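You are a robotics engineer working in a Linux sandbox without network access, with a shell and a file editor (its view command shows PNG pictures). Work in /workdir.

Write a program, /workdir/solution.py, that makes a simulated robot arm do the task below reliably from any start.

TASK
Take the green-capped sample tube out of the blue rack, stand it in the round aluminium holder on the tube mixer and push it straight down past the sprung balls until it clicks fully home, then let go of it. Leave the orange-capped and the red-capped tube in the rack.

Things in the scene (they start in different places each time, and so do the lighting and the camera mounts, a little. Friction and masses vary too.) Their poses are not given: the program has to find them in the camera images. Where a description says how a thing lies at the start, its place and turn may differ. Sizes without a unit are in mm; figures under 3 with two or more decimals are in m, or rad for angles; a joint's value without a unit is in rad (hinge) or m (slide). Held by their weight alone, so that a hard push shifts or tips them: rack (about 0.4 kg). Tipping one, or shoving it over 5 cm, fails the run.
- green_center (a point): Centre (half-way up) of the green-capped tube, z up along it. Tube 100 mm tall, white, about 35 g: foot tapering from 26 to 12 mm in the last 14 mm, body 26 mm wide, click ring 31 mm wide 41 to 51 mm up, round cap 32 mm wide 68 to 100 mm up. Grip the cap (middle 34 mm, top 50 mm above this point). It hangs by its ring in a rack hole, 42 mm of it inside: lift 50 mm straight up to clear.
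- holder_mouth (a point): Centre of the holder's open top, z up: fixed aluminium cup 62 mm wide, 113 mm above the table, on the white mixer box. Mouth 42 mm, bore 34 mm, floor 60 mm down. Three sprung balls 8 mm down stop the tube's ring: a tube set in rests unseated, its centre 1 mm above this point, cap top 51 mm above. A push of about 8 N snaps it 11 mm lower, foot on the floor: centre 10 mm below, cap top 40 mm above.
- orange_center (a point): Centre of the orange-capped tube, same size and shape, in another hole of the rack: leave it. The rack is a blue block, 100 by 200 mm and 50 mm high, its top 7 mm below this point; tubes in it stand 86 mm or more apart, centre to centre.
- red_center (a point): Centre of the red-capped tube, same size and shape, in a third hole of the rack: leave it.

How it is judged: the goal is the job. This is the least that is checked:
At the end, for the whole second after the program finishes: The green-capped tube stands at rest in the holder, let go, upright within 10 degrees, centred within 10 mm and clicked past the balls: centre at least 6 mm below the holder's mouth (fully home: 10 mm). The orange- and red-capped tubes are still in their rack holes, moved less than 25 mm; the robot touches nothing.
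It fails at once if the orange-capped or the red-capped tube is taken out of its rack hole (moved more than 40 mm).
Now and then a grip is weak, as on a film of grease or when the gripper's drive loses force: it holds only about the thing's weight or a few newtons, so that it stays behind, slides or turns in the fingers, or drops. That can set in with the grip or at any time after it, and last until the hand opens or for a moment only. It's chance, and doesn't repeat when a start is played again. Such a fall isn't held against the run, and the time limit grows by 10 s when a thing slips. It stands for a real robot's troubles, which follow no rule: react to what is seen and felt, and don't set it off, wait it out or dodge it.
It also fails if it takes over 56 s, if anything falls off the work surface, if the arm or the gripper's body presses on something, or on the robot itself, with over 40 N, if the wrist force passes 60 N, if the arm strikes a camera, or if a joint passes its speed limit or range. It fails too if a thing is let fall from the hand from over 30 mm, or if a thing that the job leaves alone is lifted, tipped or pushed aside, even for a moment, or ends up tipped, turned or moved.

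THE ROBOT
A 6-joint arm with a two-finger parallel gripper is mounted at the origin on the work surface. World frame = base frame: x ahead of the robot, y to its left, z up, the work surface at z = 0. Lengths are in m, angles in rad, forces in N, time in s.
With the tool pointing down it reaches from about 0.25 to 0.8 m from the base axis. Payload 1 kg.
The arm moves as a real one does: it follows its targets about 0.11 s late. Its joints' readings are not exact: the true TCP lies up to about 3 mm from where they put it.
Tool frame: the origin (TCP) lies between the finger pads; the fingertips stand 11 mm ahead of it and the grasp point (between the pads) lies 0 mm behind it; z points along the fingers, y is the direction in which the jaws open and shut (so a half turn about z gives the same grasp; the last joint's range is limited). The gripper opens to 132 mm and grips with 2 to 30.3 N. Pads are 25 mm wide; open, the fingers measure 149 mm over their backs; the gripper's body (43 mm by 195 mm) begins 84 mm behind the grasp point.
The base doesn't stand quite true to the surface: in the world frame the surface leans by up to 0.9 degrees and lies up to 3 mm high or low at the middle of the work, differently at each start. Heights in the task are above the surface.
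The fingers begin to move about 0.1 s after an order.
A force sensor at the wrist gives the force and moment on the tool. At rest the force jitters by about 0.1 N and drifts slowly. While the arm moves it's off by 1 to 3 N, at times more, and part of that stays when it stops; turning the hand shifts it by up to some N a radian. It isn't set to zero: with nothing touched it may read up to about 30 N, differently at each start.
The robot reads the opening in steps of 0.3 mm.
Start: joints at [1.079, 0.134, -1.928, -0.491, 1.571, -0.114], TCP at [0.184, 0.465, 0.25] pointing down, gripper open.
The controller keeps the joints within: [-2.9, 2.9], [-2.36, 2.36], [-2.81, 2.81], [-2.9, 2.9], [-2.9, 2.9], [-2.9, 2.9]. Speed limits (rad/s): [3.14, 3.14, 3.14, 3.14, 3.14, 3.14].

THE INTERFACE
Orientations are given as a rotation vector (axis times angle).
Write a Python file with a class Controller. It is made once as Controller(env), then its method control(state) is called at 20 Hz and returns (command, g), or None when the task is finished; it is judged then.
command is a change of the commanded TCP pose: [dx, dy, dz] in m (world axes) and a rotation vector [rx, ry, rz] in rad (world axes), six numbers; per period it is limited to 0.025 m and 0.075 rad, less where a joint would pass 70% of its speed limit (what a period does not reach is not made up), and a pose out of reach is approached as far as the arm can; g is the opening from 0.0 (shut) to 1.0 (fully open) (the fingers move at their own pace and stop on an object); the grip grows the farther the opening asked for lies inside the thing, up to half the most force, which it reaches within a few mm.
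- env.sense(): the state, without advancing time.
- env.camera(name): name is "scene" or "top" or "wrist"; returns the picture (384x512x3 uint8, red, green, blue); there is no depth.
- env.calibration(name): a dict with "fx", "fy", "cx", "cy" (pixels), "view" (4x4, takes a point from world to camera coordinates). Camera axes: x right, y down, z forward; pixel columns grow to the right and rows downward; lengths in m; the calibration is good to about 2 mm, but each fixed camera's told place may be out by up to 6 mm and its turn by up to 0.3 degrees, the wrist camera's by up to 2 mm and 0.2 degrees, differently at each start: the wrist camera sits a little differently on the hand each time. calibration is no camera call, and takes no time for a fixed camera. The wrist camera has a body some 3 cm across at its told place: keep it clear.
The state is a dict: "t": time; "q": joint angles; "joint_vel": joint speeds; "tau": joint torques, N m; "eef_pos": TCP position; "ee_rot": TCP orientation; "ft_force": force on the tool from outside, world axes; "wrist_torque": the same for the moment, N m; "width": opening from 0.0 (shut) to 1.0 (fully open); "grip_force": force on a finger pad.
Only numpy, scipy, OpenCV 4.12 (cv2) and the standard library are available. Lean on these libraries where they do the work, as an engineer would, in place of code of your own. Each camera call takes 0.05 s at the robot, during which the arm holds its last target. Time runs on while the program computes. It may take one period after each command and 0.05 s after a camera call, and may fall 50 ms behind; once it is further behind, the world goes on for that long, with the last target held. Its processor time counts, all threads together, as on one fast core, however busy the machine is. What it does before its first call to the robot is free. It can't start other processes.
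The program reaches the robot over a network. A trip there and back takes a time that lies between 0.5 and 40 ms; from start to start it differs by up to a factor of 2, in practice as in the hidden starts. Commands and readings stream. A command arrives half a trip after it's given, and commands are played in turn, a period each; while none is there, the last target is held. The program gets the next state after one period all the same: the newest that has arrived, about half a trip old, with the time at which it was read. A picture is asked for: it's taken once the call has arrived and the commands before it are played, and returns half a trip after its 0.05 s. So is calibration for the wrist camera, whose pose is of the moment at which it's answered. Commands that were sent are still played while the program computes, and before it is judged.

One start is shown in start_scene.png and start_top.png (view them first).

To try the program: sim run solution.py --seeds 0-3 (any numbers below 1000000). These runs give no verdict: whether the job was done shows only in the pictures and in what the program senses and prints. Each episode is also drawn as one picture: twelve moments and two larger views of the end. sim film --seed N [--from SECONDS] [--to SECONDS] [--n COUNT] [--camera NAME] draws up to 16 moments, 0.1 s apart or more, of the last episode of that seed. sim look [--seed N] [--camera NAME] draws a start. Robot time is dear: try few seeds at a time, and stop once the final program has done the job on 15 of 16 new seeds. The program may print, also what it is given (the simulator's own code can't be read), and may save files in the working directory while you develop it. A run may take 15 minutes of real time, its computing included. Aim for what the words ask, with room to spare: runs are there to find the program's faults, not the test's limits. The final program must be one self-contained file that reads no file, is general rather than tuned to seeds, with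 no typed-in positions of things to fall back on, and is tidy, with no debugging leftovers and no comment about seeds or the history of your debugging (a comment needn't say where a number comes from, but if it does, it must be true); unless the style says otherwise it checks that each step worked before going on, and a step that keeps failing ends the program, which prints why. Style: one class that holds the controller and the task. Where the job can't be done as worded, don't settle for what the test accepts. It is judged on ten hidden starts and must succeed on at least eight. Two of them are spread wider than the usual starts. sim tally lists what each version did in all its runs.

View /workdir/start_scene.png

View /workdir/start_top.png

```bash
cd /workdir; ls -la; sim --help; sim run --help; sim look --help; sim film --help; python3 -V; nproc
```

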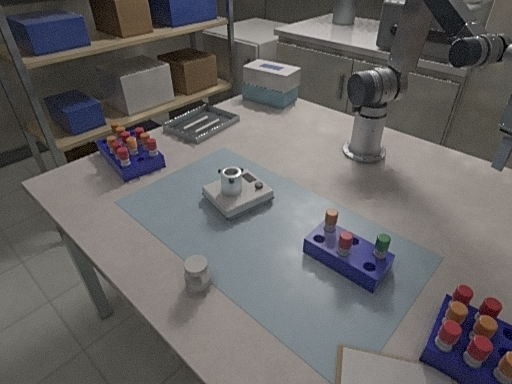

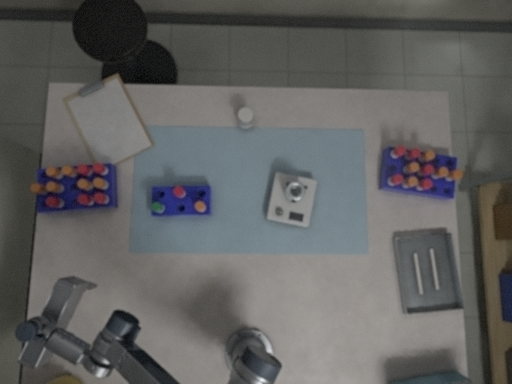

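```text
total 556
drwxr-xr-x  3 agent agent   4096 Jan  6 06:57 .
drwxr-xr-x 23 root  root    4096 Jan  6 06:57 ..
drwxr-xr-x  2 agent agent   4096 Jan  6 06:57 pics
-rw-r--r--  1 agent agent 311805 Jan  1  1970 start_scene.png
-rw-r--r--  1 agent agent 240028 Jan  1  1970 start_top.png
usage: sim [-h] {run,look,film,tally} ...

positional arguments:
  {run,look,film,tally}

options:
  -h, --help            show this help message and exit
usage: sim run [-h] [--seeds SEEDS] [--film] program

positional arguments:
  program

options:
  -h, --help     show this help message and exit
  --seeds SEEDS
  --film
usage: sim look [-h] [--seed SEED] [--camera CAMERA]

options:
  -h, --help       show this help message and exit
  --seed SEED
  --camera CAMERA
usage: sim film [-h] [--seed SEED] [--from START] [--to STOP] [--n N]
                [--camera CAMERA]

options:
  -h, --help       show this help message and exit
  --seed SEED
  --from START
  --to STOP
  --n N
  --camera CAMERA
Python 3.13.15
4
```

```bash
cd /workdir; for s in 1 2 3 4; do sim look --seed $s; done; sim look --seed 1 --camera wrist; ls pics; sim tally
```

```text
picture: /workdir/pics/look_1.png
picture: /workdir/pics/look_2.png
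picture: /workdir/pics/look_3.png
picture: /workdir/pics/look_4.png
picture: /workdir/pics/look_5.png
look_1.png
look_2.png
look_3.png
look_4.png
look_5.png
no runs yet
```

```bash
cd /workdir; python3 -c "
import cv2,numpy as np
ims=[cv2.imread(f'pics/look_{i}.png') for i in range(1,6)]
print([i.shape for i in ims])
"
cat > probe.py <<'E'
import numpy as np, cv2, pickle
class Controller:
    def __init__(s, env):
        s.env=env
    def control(s, st):
        print(st)
        for n in ('scene','top','wrist'):
            print(n, s.env.calibration(n))
        return None
E
sim run probe.py --seeds 1
```

View /workdir/pics/look_1.png

View /workdir/pics/look_5.png

```text
[(384, 512, 3), (384, 512, 3), (384, 512, 3), (384, 512, 3), (384, 512, 3)]
seed 1: ran (1.3 s)
  peaks (forces smoothed over 0.04 s; joint_speed as a share of its limit): {'wrist_N': 0.03, 'joint_speed': 0.0}
  printed:
    {'t': 0.0, 'q': array([ 1.07920939,  0.13447832, -1.92832163, -0.49062677,  1.57080595,
           -0.11379851]), 'joint_vel': array([-0.00057587,  0.00029425,  0.00202806,  0.00014921,  0.00280094,
            0.00152653]), 'tau': array([-1.58152976e-01, -1.22560094e+01,  1.26776379e+01, -1.94404808e+00,
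           -6.01965907e-03,  4.27103988e-03]), 'eef_pos': array([0.18434833, 0.46455261, 0.24904107]), 'ee_rot': array([ 2.59853184e+00,  1.76444646e+00, -1.92228282e-03]), 'ft_force': array([  2.67019252, -16.58292061,  -7.57910954]), 'wrist_torque': array([-0.17525626,  0.07100345, -0.20444984]), 'grip_force': 0.0, 'width': 1.0002883156297422}
    scene {'fx': 352.88898936384334, 'fy': 352.88898936384334, 'cx': 261.4384036383437, 'cy': 187.1499671138386, 'view': array([[-0.63202516,  0.77481964,  0.01409716,  0.31903847],
           [ 0.46228327,  0.39156248, -0.795596  , -0.16519646],
           [-0.62196333, -0.49631981, -0.60566349,  1.31135578],
           [ 0.        ,  0.        ,  0.        ,  1.        ]])}
    top {'fx': 351.1972711333226, 'fy': 351.1972711333226, 'cx': 253.5633926748025, 'cy': 193.37773020793466, 'view': array([[-1.99343581e-02, -9.99796333e-01, -3.14854711e-03,
             1.72280713e-02],
           [-9.86634196e-01,  2.01811380e-02, -1.61696275e-01,
             5.47860206e-01],
           [ 1.61726884e-01, -1.16847203e-04, -9.86835549e-01,
             1.19740781e+00],
           [ 0.00000000e+00,  0.00000000e+00,  0.00000000e+00,
             1.00000000e+00]])}
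    wrist {'fx': 369.1735101926853, 'fy': 369.1735101926853, 'cx': 261.6937306782685, 'cy': 187.7387502209918, 'view': array([[ 9.29760382e-01, -3.68165198e-01, -1.35622841e-04,
            -5.99314614e-03],
           [-3.53031444e-01, -8.91646174e-01,  2.83435883e-01,
             4.41211779e-01],
           [-1.04472155e-01, -2.63479575e-01, -9.58991179e-01,
             5.41275329e-01],
           [ 0.00000000e+00,  0.00000000e+00,  0.00000000e+00,
             1.00000000e+00]])}
1 run
```

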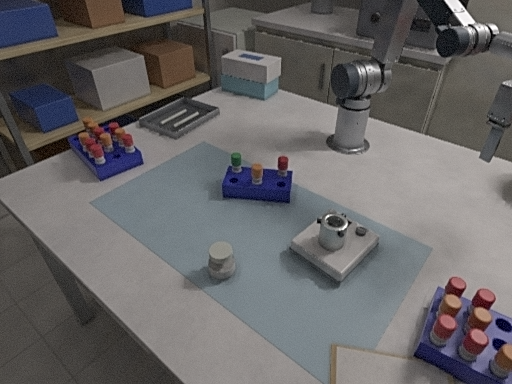

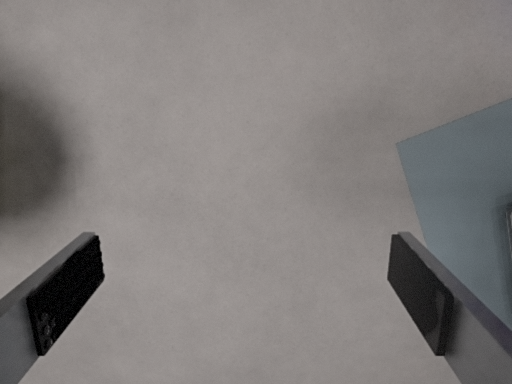

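```bash
cd /workdir; mkdir -p looks; for s in $(seq 0 11); do for c in top scene; do p=$(sim look --seed $s --camera $c | awk '{print $2}'); cp $p looks/${c}_$s.png; done; done; python3 -c "
import cv2,numpy as np
for c in ('top','scene'):
  ims=[cv2.imread(f'looks/{c}_{i}.png') for i in range(12)]
  cv2.imwrite(f'm_{c}.png',np.vstack([np.hstack(ims[i*4:i*4+4]) for i in range(3)]))
"
```

View /workdir/m_top.png

View /workdir/m_scene.png

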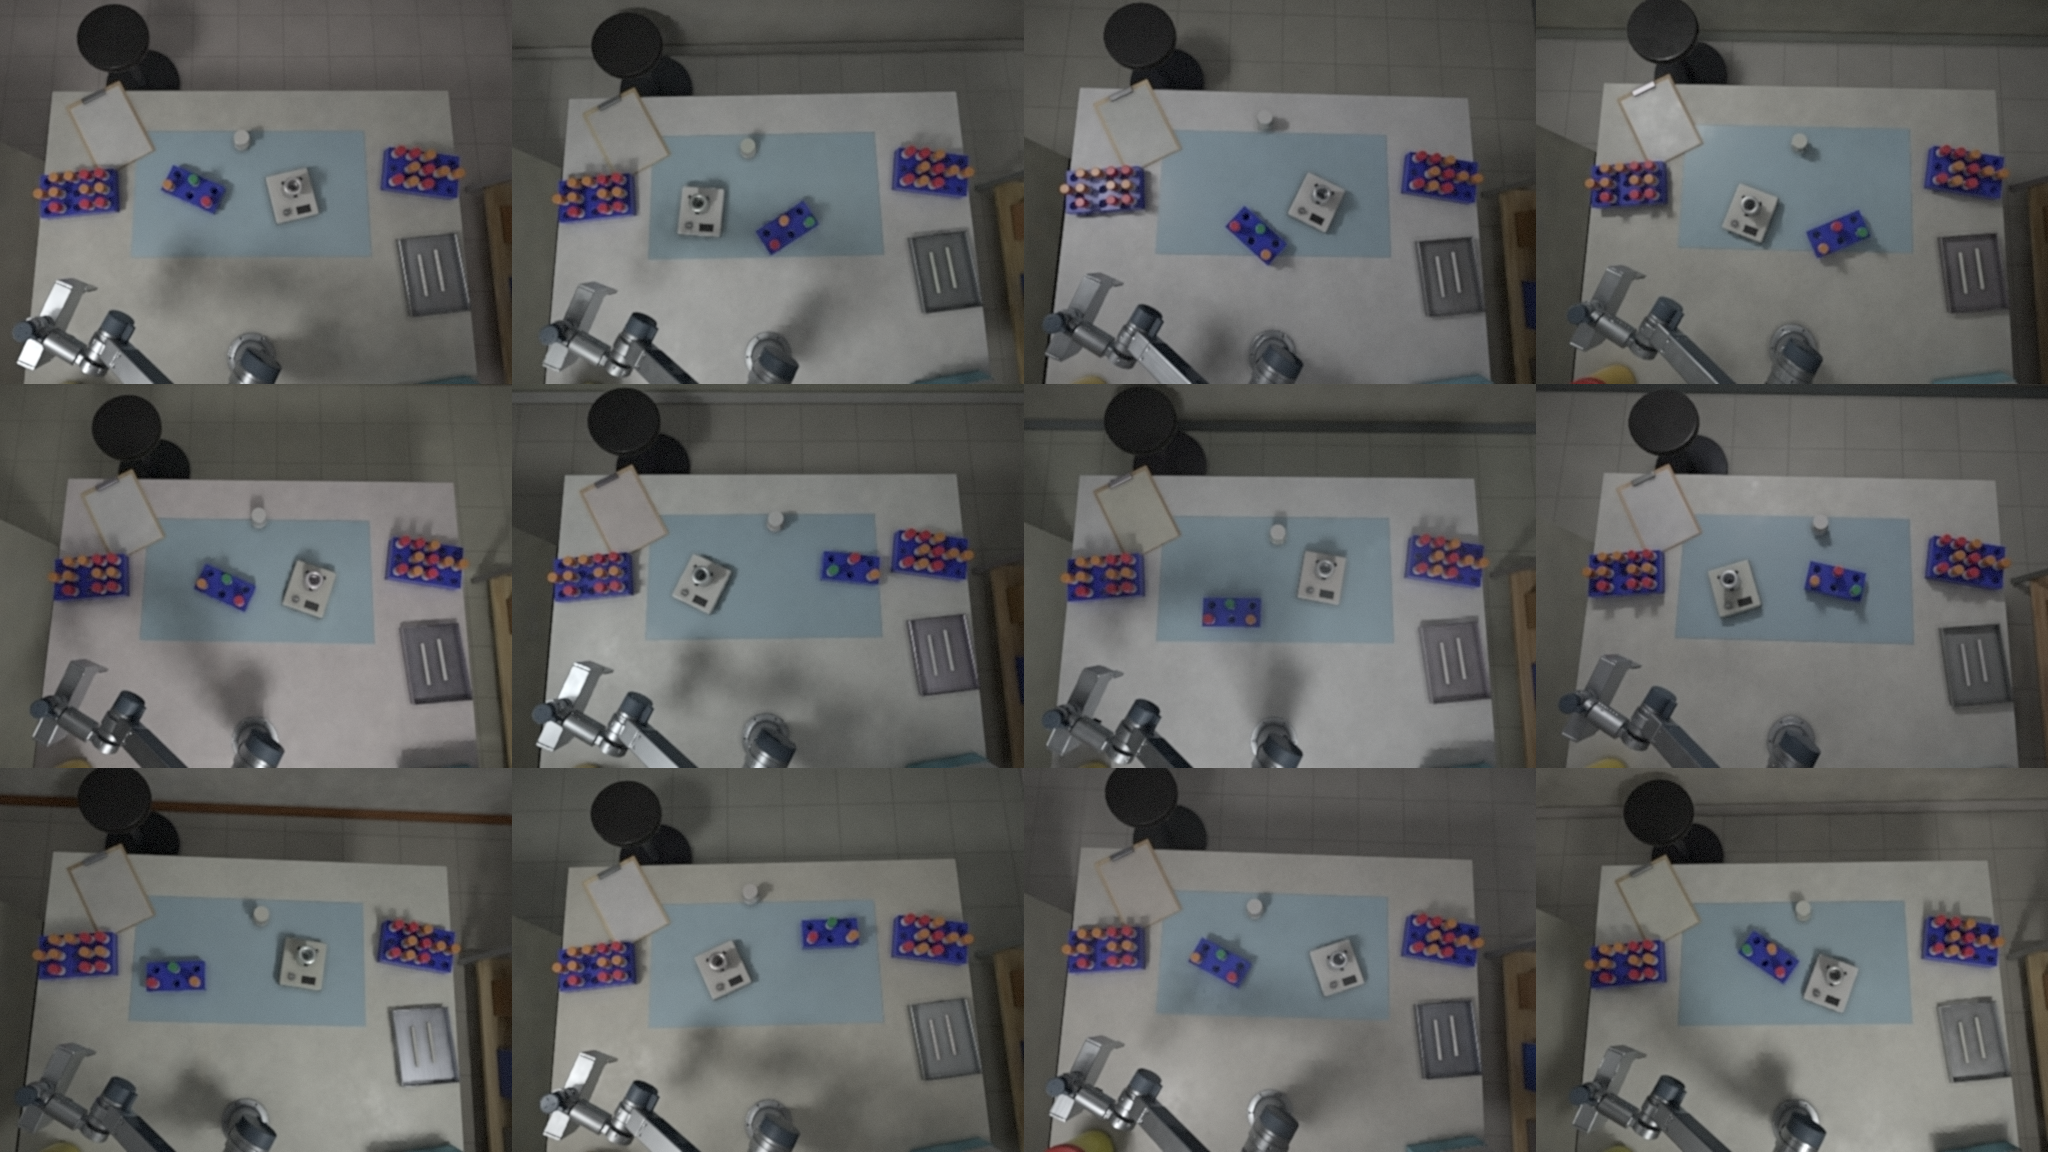

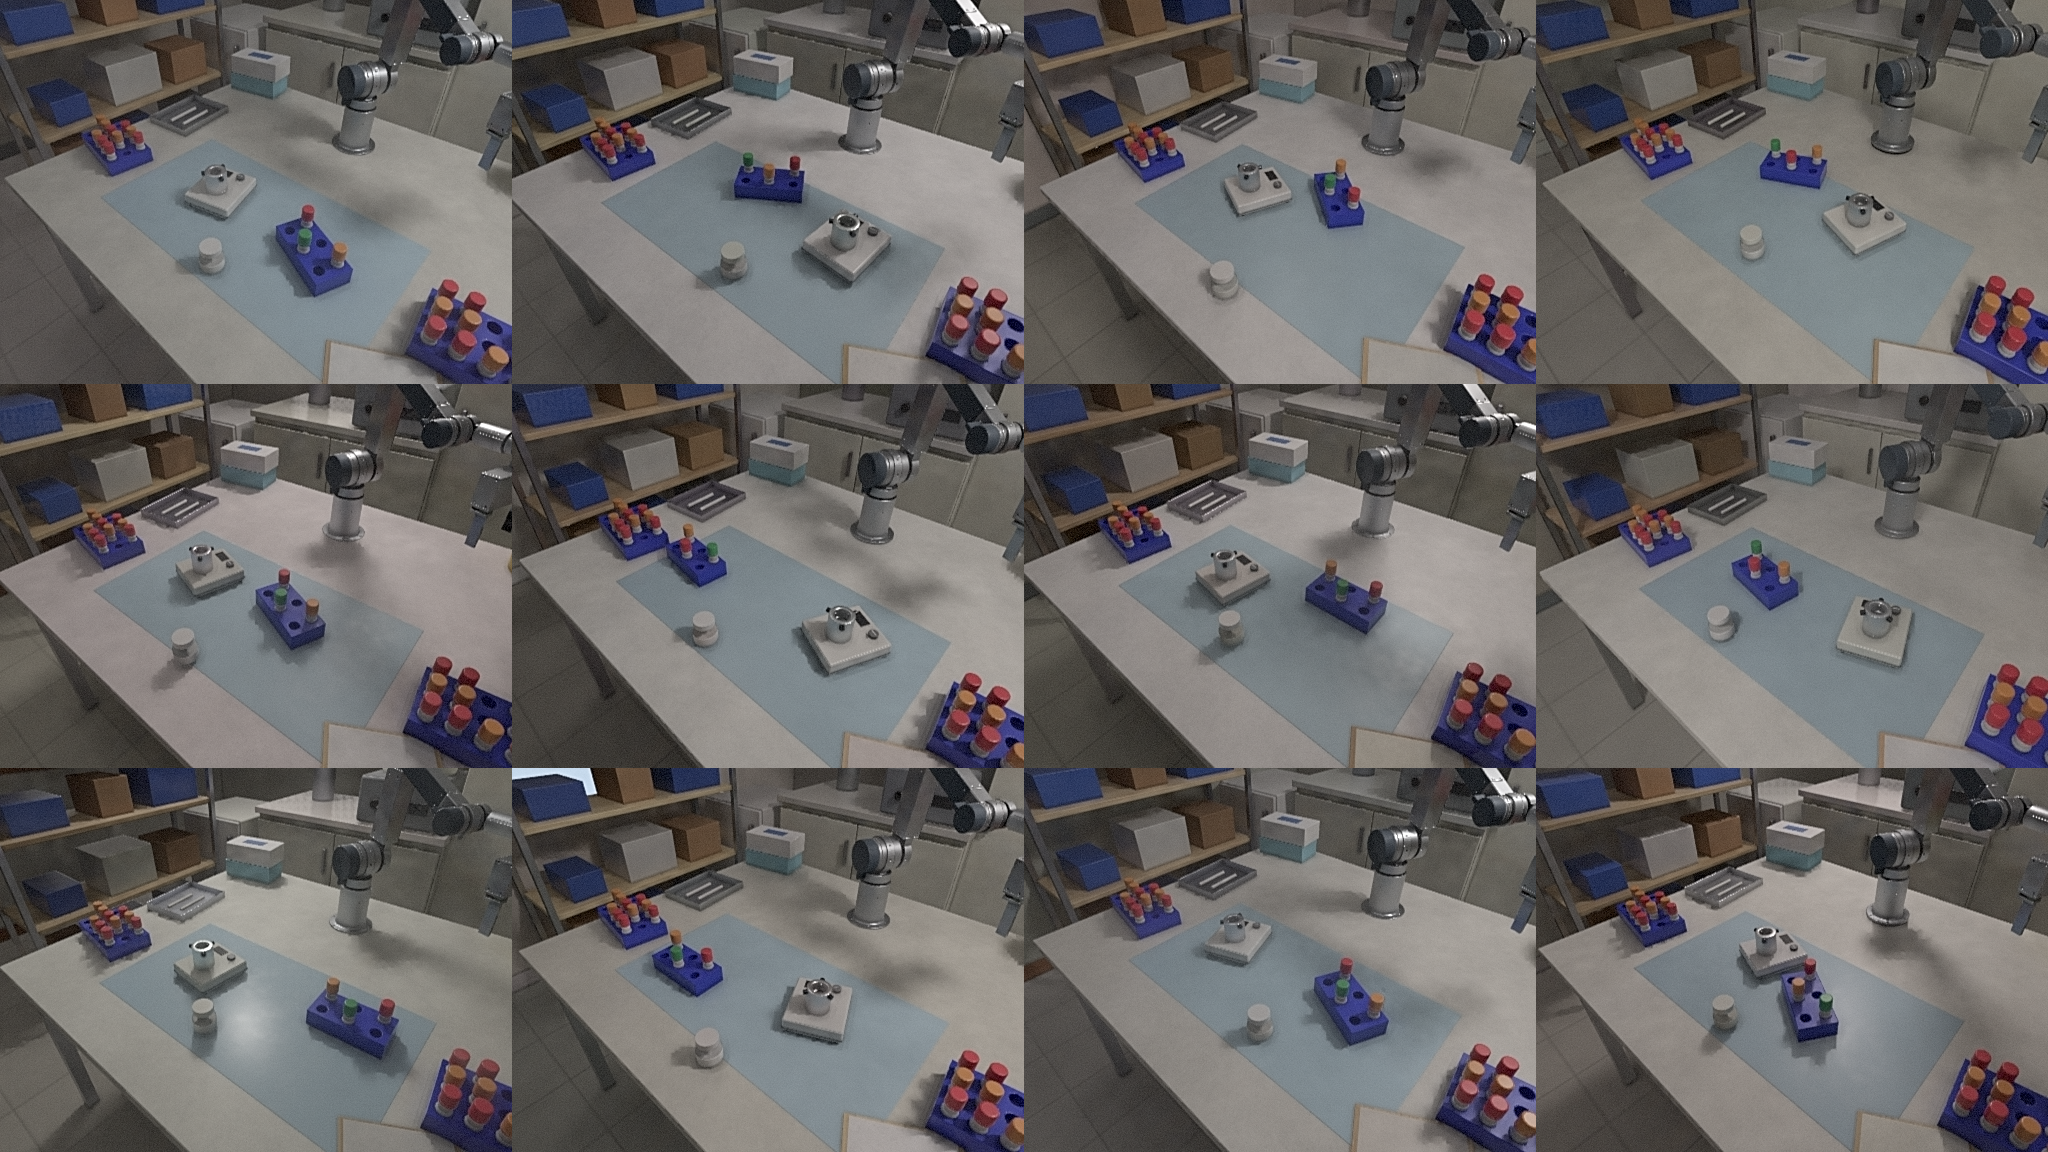

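```bash
cd /workdir; python3 -c "
import cv2,numpy as np
P=[(293,187),(186,203),(298,194),(214,204),(314,195),(190,190),(300,183),(193,195),(308,187),(208,192),(314,190),(299,206)]
ims=[cv2.resize(cv2.imread(f'looks/top_{i}.png')[y-35:y+45,x-40:x+40],None,fx=5,fy=5,interpolation=cv2.INTER_CUBIC) for i,(x,y) in enumerate(P)]
cv2.imwrite('m.png',np.vstack([np.hstack(ims[i*4:i*4+4]) for i in range(3)]))
"
```

View /workdir/m.png

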